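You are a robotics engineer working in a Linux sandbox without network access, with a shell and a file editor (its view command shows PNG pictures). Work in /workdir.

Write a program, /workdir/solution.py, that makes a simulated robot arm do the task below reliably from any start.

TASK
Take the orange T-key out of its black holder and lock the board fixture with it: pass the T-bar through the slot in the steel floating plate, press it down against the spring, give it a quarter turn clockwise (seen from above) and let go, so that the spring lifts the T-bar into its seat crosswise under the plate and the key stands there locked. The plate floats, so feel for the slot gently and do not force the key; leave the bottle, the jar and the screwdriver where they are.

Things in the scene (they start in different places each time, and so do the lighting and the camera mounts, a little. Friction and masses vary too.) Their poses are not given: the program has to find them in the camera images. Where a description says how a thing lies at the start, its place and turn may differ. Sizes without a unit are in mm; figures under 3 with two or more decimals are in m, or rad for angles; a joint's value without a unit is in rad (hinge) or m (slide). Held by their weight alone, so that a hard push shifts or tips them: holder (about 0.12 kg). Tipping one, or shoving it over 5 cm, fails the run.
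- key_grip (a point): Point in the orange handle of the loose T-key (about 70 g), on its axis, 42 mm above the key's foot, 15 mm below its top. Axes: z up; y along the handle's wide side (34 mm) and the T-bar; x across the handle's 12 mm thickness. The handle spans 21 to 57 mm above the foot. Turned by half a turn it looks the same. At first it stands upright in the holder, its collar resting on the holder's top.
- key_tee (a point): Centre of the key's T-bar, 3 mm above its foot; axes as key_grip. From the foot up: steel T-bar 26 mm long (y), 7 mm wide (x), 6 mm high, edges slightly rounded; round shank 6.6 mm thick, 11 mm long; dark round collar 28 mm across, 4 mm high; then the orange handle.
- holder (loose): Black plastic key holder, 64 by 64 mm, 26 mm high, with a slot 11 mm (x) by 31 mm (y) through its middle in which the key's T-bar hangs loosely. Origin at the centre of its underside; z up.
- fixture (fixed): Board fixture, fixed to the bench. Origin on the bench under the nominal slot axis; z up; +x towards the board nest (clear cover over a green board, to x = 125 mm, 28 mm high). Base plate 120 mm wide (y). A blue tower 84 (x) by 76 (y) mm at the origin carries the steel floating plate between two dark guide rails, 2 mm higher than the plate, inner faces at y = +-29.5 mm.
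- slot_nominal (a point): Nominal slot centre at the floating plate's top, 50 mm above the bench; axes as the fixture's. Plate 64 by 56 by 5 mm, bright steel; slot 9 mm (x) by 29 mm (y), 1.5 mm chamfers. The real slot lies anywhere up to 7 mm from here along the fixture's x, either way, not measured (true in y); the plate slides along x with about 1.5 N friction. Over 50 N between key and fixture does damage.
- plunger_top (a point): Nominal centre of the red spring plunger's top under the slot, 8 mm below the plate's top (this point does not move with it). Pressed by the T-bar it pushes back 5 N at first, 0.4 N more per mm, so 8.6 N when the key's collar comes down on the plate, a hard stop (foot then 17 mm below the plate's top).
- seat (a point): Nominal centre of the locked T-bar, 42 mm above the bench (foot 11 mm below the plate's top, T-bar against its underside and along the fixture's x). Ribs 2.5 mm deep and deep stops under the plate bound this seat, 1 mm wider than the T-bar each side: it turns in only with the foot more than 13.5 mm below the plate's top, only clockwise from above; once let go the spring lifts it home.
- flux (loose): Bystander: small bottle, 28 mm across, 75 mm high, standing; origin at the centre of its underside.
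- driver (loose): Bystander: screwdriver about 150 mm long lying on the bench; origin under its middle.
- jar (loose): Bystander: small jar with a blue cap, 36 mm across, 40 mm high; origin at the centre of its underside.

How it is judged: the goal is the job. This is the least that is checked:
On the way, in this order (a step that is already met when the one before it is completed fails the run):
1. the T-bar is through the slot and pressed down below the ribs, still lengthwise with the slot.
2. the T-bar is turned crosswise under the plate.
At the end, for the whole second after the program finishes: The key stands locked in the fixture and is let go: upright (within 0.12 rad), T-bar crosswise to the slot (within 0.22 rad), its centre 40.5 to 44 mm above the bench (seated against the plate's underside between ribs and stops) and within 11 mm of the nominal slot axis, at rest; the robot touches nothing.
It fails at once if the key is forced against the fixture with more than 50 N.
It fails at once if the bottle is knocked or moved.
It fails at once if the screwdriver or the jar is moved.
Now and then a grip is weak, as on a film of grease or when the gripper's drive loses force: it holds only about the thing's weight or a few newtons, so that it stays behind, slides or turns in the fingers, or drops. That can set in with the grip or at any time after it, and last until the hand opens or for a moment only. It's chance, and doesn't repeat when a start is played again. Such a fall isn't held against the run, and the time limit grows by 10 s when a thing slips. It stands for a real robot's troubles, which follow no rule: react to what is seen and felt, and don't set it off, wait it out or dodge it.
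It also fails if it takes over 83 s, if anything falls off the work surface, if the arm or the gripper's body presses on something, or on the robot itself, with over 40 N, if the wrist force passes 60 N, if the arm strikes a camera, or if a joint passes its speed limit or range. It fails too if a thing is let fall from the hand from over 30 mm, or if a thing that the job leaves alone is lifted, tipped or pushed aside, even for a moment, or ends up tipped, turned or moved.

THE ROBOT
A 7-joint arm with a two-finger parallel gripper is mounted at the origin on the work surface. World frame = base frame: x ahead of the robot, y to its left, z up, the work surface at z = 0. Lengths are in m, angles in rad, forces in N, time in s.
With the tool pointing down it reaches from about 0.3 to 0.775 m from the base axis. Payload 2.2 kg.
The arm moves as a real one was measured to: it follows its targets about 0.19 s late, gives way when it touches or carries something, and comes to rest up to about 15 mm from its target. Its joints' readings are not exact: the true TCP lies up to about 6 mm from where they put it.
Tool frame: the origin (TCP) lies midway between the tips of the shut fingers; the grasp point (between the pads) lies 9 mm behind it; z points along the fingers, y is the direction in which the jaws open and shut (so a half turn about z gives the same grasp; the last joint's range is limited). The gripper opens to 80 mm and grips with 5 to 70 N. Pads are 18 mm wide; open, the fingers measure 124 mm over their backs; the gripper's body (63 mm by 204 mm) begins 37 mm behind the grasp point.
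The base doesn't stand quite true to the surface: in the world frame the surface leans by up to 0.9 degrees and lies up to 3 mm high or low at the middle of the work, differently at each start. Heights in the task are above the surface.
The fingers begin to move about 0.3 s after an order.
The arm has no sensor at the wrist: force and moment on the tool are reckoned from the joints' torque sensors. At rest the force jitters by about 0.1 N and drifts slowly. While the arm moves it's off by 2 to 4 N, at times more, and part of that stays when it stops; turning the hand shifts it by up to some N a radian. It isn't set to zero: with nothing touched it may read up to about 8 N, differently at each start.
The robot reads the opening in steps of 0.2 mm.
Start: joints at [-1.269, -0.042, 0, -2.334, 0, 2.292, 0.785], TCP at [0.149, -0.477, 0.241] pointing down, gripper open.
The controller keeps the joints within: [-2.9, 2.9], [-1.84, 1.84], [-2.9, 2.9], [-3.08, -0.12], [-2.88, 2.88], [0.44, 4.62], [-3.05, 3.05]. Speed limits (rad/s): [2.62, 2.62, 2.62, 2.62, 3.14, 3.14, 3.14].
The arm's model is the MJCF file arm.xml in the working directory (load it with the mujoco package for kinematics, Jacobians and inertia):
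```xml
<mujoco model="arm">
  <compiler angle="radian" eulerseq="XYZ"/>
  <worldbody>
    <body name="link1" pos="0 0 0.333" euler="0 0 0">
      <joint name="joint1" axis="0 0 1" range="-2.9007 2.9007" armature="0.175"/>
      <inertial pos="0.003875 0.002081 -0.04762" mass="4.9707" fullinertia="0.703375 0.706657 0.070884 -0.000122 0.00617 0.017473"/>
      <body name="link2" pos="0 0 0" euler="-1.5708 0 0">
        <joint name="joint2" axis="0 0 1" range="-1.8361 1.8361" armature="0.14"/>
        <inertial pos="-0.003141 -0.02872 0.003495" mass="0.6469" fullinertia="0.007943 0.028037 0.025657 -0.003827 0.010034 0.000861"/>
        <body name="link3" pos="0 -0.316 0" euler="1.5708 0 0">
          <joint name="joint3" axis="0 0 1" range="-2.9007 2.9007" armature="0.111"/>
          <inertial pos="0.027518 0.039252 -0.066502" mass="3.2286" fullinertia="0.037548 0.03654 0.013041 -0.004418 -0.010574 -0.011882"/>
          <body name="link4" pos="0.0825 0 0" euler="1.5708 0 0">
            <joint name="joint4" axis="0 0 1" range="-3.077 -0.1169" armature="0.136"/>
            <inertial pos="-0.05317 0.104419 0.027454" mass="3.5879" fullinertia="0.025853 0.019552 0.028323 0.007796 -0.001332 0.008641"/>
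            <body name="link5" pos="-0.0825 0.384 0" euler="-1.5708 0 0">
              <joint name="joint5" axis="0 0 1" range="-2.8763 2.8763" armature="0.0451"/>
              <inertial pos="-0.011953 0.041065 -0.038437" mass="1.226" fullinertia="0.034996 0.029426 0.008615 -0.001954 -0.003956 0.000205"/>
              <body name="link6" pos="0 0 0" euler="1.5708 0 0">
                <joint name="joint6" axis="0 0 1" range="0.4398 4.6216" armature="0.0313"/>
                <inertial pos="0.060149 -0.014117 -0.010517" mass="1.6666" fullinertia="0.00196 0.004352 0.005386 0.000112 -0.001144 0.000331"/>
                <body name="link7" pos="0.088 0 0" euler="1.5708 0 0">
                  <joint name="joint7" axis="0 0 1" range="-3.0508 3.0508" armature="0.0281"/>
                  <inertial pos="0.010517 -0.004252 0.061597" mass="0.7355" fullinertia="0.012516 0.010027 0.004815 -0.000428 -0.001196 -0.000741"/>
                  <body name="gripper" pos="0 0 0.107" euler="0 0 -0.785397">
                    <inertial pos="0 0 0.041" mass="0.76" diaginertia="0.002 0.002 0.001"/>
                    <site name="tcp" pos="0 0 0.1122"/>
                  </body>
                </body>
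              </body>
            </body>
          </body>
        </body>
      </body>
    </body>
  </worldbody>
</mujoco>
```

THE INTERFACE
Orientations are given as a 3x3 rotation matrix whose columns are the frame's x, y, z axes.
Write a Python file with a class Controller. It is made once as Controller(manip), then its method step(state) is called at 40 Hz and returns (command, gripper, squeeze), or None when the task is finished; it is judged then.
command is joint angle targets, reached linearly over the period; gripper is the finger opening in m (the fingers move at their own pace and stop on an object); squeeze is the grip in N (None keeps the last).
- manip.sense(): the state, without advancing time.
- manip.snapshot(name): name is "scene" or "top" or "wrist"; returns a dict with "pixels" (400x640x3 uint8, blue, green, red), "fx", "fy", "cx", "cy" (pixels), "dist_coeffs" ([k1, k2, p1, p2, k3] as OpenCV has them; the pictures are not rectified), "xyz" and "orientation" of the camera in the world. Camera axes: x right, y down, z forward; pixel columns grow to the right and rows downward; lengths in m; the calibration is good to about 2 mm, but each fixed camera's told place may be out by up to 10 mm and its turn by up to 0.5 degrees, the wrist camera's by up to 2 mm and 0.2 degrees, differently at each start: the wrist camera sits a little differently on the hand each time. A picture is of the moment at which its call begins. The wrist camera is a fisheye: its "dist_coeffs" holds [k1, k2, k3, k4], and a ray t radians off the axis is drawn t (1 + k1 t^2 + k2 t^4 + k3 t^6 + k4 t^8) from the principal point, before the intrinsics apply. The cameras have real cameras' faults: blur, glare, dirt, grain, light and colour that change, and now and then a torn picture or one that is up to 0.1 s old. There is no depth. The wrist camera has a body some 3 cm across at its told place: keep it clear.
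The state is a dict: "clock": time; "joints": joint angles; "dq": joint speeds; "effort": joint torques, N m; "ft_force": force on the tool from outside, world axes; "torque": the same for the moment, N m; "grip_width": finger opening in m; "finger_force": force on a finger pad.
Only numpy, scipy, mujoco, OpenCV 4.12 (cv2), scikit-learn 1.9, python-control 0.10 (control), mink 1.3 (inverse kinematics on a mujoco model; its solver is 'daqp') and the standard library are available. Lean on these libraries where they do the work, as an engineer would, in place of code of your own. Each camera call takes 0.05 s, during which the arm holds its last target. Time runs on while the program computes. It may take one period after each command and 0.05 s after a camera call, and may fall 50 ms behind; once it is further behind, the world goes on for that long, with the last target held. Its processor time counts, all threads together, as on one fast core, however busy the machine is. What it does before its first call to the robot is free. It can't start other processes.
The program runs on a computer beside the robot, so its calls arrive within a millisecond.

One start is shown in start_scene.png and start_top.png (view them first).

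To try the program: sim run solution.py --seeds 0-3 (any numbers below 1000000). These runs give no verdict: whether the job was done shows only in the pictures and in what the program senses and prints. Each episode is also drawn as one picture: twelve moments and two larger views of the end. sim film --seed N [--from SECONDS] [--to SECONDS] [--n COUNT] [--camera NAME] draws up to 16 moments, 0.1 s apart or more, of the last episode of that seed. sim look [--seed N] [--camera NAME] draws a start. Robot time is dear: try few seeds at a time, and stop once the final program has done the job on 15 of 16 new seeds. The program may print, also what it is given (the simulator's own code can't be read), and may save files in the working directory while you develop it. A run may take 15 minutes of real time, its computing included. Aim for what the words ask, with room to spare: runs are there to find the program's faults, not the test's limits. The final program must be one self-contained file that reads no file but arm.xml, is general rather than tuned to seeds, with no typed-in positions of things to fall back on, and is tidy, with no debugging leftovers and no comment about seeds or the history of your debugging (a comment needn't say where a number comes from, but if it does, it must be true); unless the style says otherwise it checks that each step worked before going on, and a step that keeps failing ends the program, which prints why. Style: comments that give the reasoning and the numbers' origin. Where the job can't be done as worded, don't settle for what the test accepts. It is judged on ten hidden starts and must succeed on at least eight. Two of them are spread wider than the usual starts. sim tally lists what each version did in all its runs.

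```bash
cd /workdir; ls -la; sim --help; cat arm.xml | head -5; nproc; python -V
```

View /workdir/start_scene.png

View /workdir/start_top.png

```text
total 596
drwxr-xr-x  3 agent agent   4096 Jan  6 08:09 .
drwxr-xr-x 23 root  root    4096 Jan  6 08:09 ..
-rw-r--r--  1 agent agent   2538 Jan  1  1970 arm.xml
drwxr-xr-x  2 agent agent   4096 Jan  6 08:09 pics
-rw-r--r--  1 agent agent 253453 Jan  1  1970 start_scene.png
-rw-r--r--  1 agent agent 337425 Jan  1  1970 start_top.png
usage: sim [-h] {run,look,film,tally} ...

positional arguments:
  {run,look,film,tally}

options:
  -h, --help            show this help message and exit
<mujoco model="arm">
  <compiler angle="radian" eulerseq="XYZ"/>
  <worldbody>
    <body name="link1" pos="0 0 0.333" euler="0 0 0">
      <joint name="joint1" axis="0 0 1" range="-2.9007 2.9007" armature="0.175"/>
4
Python 3.13.15
```

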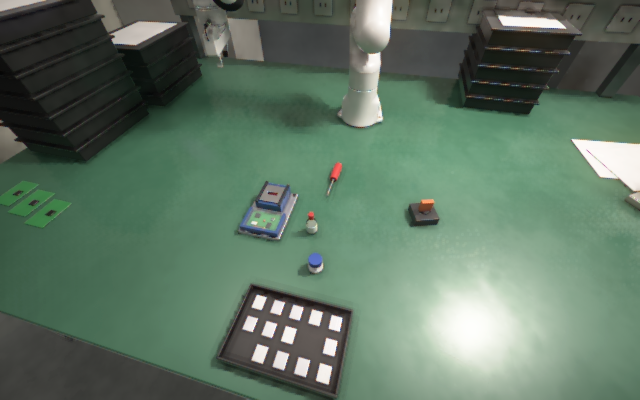

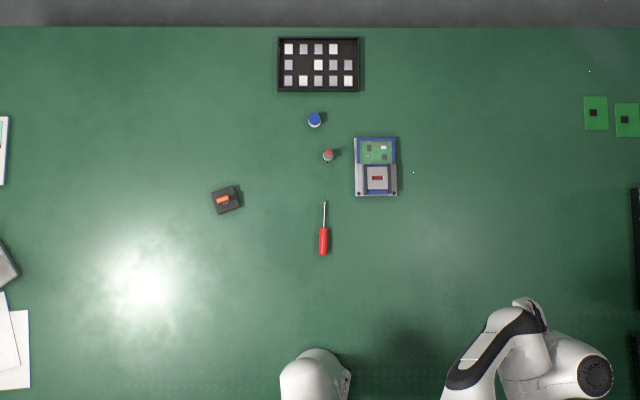

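```bash
cd /workdir; for c in run look film tally; do sim $c --help; done; ls pics; sim tally
```

```text
usage: sim run [-h] [--seeds SEEDS] [--film] program

positional arguments:
  program

options:
  -h, --help     show this help message and exit
  --seeds SEEDS
  --film
usage: sim look [-h] [--seed SEED] [--camera CAMERA]

options:
  -h, --help       show this help message and exit
  --seed SEED
  --camera CAMERA
usage: sim film [-h] [--seed SEED] [--from START] [--to STOP] [--n N]
                [--camera CAMERA]

options:
  -h, --help       show this help message and exit
  --seed SEED
  --from START
  --to STOP
  --n N
  --camera CAMERA
usage: sim tally [-h] [program]

positional arguments:
  program

options:
  -h, --help  show this help message and exit
no runs yet
```

```bash
cd /workdir; for s in 1 2 3 4 5 6; do sim look --seed $s --camera top; done; sim look --seed 1 --camera wrist; sim look --seed 1; ls pics
```

```text
picture: /workdir/pics/look_1.png
picture: /workdir/pics/look_2.png
picture: /workdir/pics/look_3.png
picture: /workdir/pics/look_4.png
picture: /workdir/pics/look_5.png
picture: /workdir/pics/look_6.png
picture: /workdir/pics/look_7.png
picture: /workdir/pics/look_8.png
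look_1.png
look_2.png
look_3.png
look_4.png
look_5.png
look_6.png
look_7.png
look_8.png
```

```bash
cd /workdir; python -c "
import cv2,numpy as np
im=[cv2.imread(f'pics/look_{i}.png') for i in range(1,9)]
print([i.shape for i in im])
cv2.imwrite('m.png',np.vstack([np.hstack(im[i:i+2]) for i in (0,2,4,6)]))"
```

View /workdir/m.png

```text
[(400, 640, 3), (400, 640, 3), (400, 640, 3), (400, 640, 3), (400, 640, 3), (400, 640, 3), (400, 640, 3), (400, 640, 3)]
```

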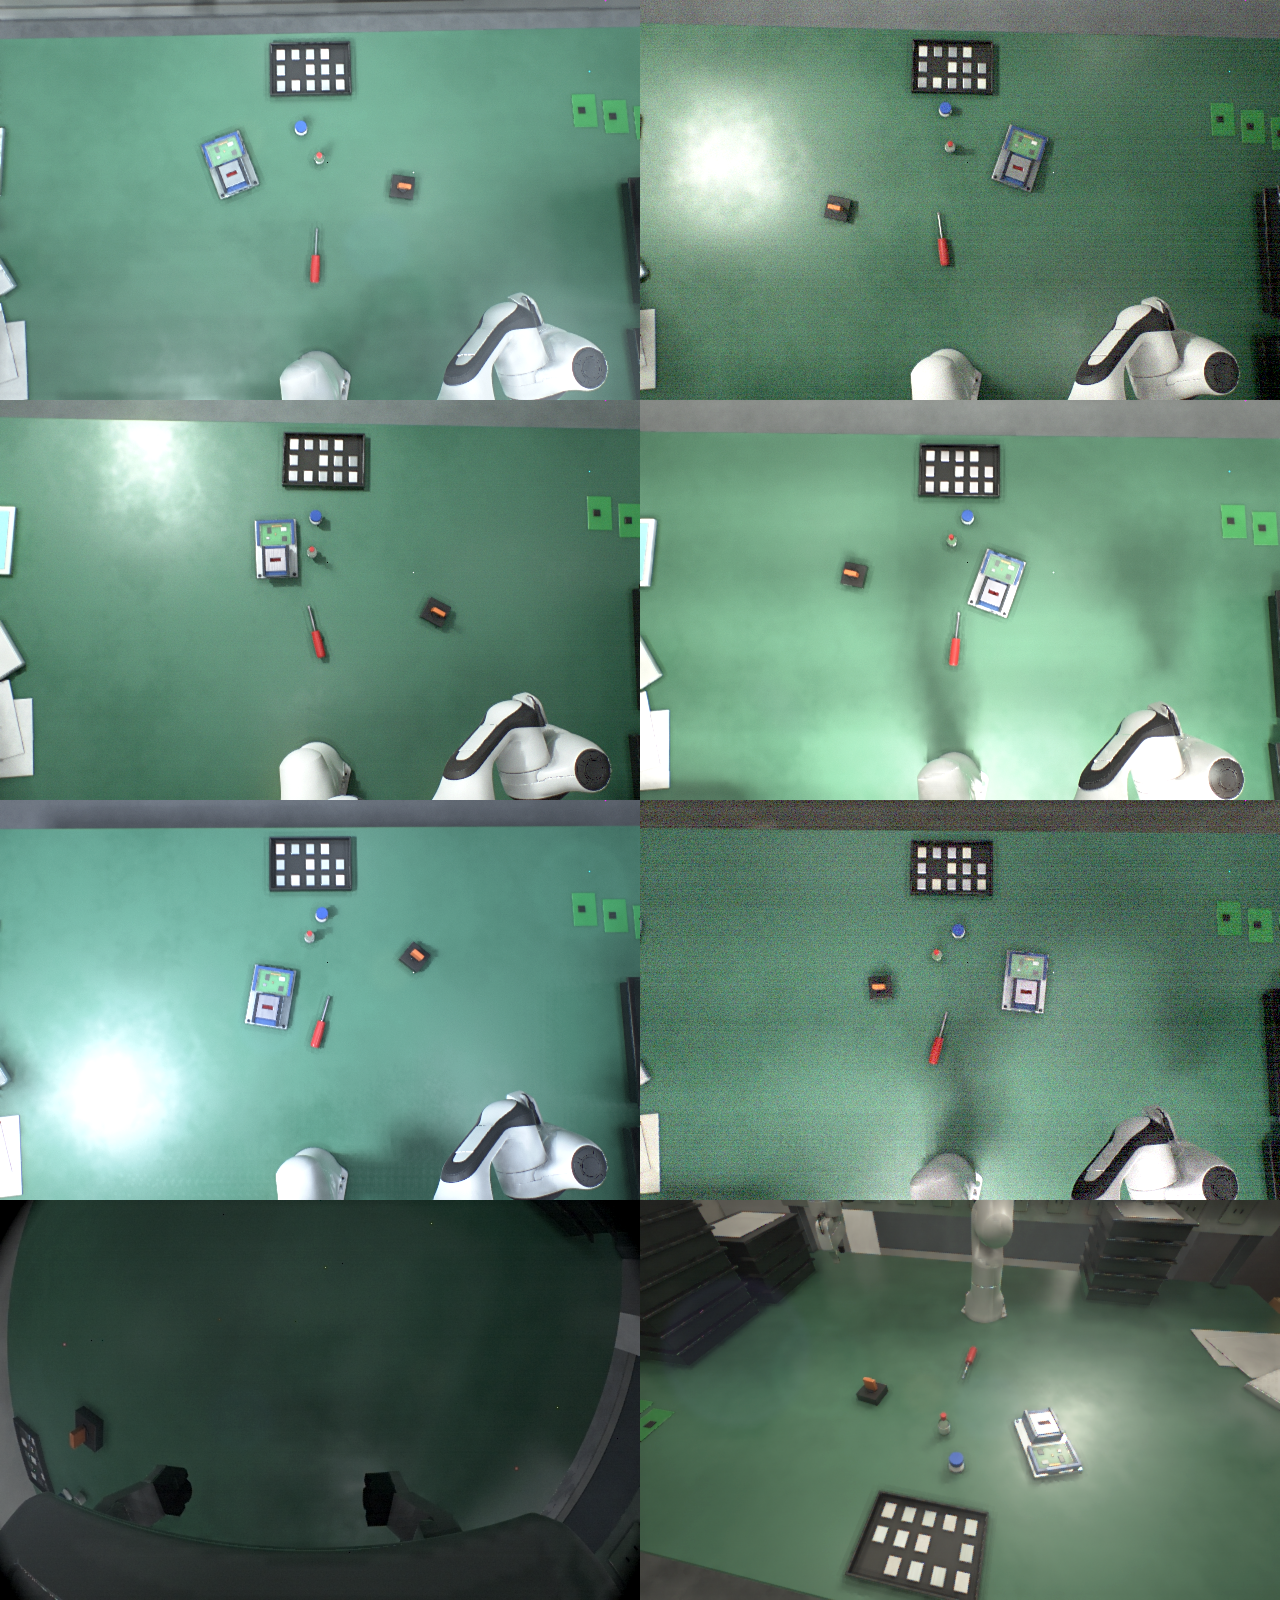

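```bash
cd /workdir; mkdir -p dev data; cat > dev/p0.py <<'E'
import numpy as np, pickle, mujoco, time, os
class Controller:
    def __init__(s,m):
        s.m=m; s.n=0
    def step(s,st):
        d={c:[s.m.snapshot(c) for _ in range(4)] for c in ('top','scene','wrist')}
        print(st)
        for c in d: print(c,{k:v for k,v in d[c][0].items() if k!='pixels'})
        n=len(os.listdir('data'))
        pickle.dump((st,d),open(f'data/start_{n}.pkl','wb'))
        return None
E
time sim run dev/p0.py --seeds 0; ls data pics
```

```text
seed 0: ran (1.9 s)
  peaks (forces smoothed over 0.04 s; joint_speed as a share of its limit): {'wrist_N': 0.05, 'joint_speed': 0.0}
  printed:
    {'clock': 0.0, 'joints': array([-1.26899067e+00, -4.26609824e-02,  2.20039527e-04, -2.33360953e+00,
           -1.77045196e-07,  2.29258827e+00,  7.85449487e-01]), 'dq': array([-0.00165497, -0.00056344, -0.00125644,  0.00086322,  0.00096682,
            0.00210535,  0.00035571]), 'effort': array([ -1.98837012, -29.20578011,  -1.98903685,  24.0446872 ,
             0.24818326,   3.39237493,   0.13883294]), 'ft_force': array([ 2.6200381 ,  3.16868108, -5.1884412 ]), 'torque': array([ 0.5316125 , -0.18745668,  0.15272474]), 'finger_force': 0.0, 'grip_width': 0.080598}
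    top {'fx': 489.59, 'fy': 489.59, 'cx': 316.41, 'cy': 177.19, 'dist_coeffs': array([0., 0., 0., 0., 0.]), 'xyz': array([ 0.38396313, -0.02622318,  1.39151642]), 'orientation': array([[-0.01017828, -0.99235485,  0.12299697],
           [-0.99992193,  0.01099238,  0.00594209],
           [-0.00724869, -0.12292689, -0.99238926]])}
    scene {'fx': 275.22222222222223, 'fy': 275.22222222222223, 'cx': 319.5, 'cy': 199.5, 'dist_coeffs': array([-0.0033,  0.0014,  0.    ,  0.    ,  0.    ]), 'xyz': array([1.01361821, 0.11158304, 0.63822483]), 'orientation': array([[-0.25404934,  0.73203544, -0.63212582],
           [ 0.96702618,  0.20432362, -0.15202705],
           [ 0.01786905, -0.64990459, -0.75980571]])}
    wrist {'fx': 265.145, 'fy': 265.475, 'cx': 315.96, 'cy': 198.75, 'dist_coeffs': array([-1.84e-02, -1.22e-03, -1.33e-03,  4.00e-05]), 'xyz': array([ 0.1527002 , -0.55180326,  0.33377939]), 'orientation': array([[-9.55351223e-01, -2.79318704e-01, -9.63592343e-02],
           [-2.95472555e-01,  9.03010725e-01,  3.11877542e-01],
           [-9.98087144e-05,  3.26424100e-01, -9.45223411e-01]])}
1 run
data:
start_0.pkl

pics:
look_1.png
look_2.png
look_3.png
look_4.png
look_5.png
look_6.png
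look_7.png
look_8.png

real	0m5.008s
user	0m0.032s
sys	0m0.004s
```

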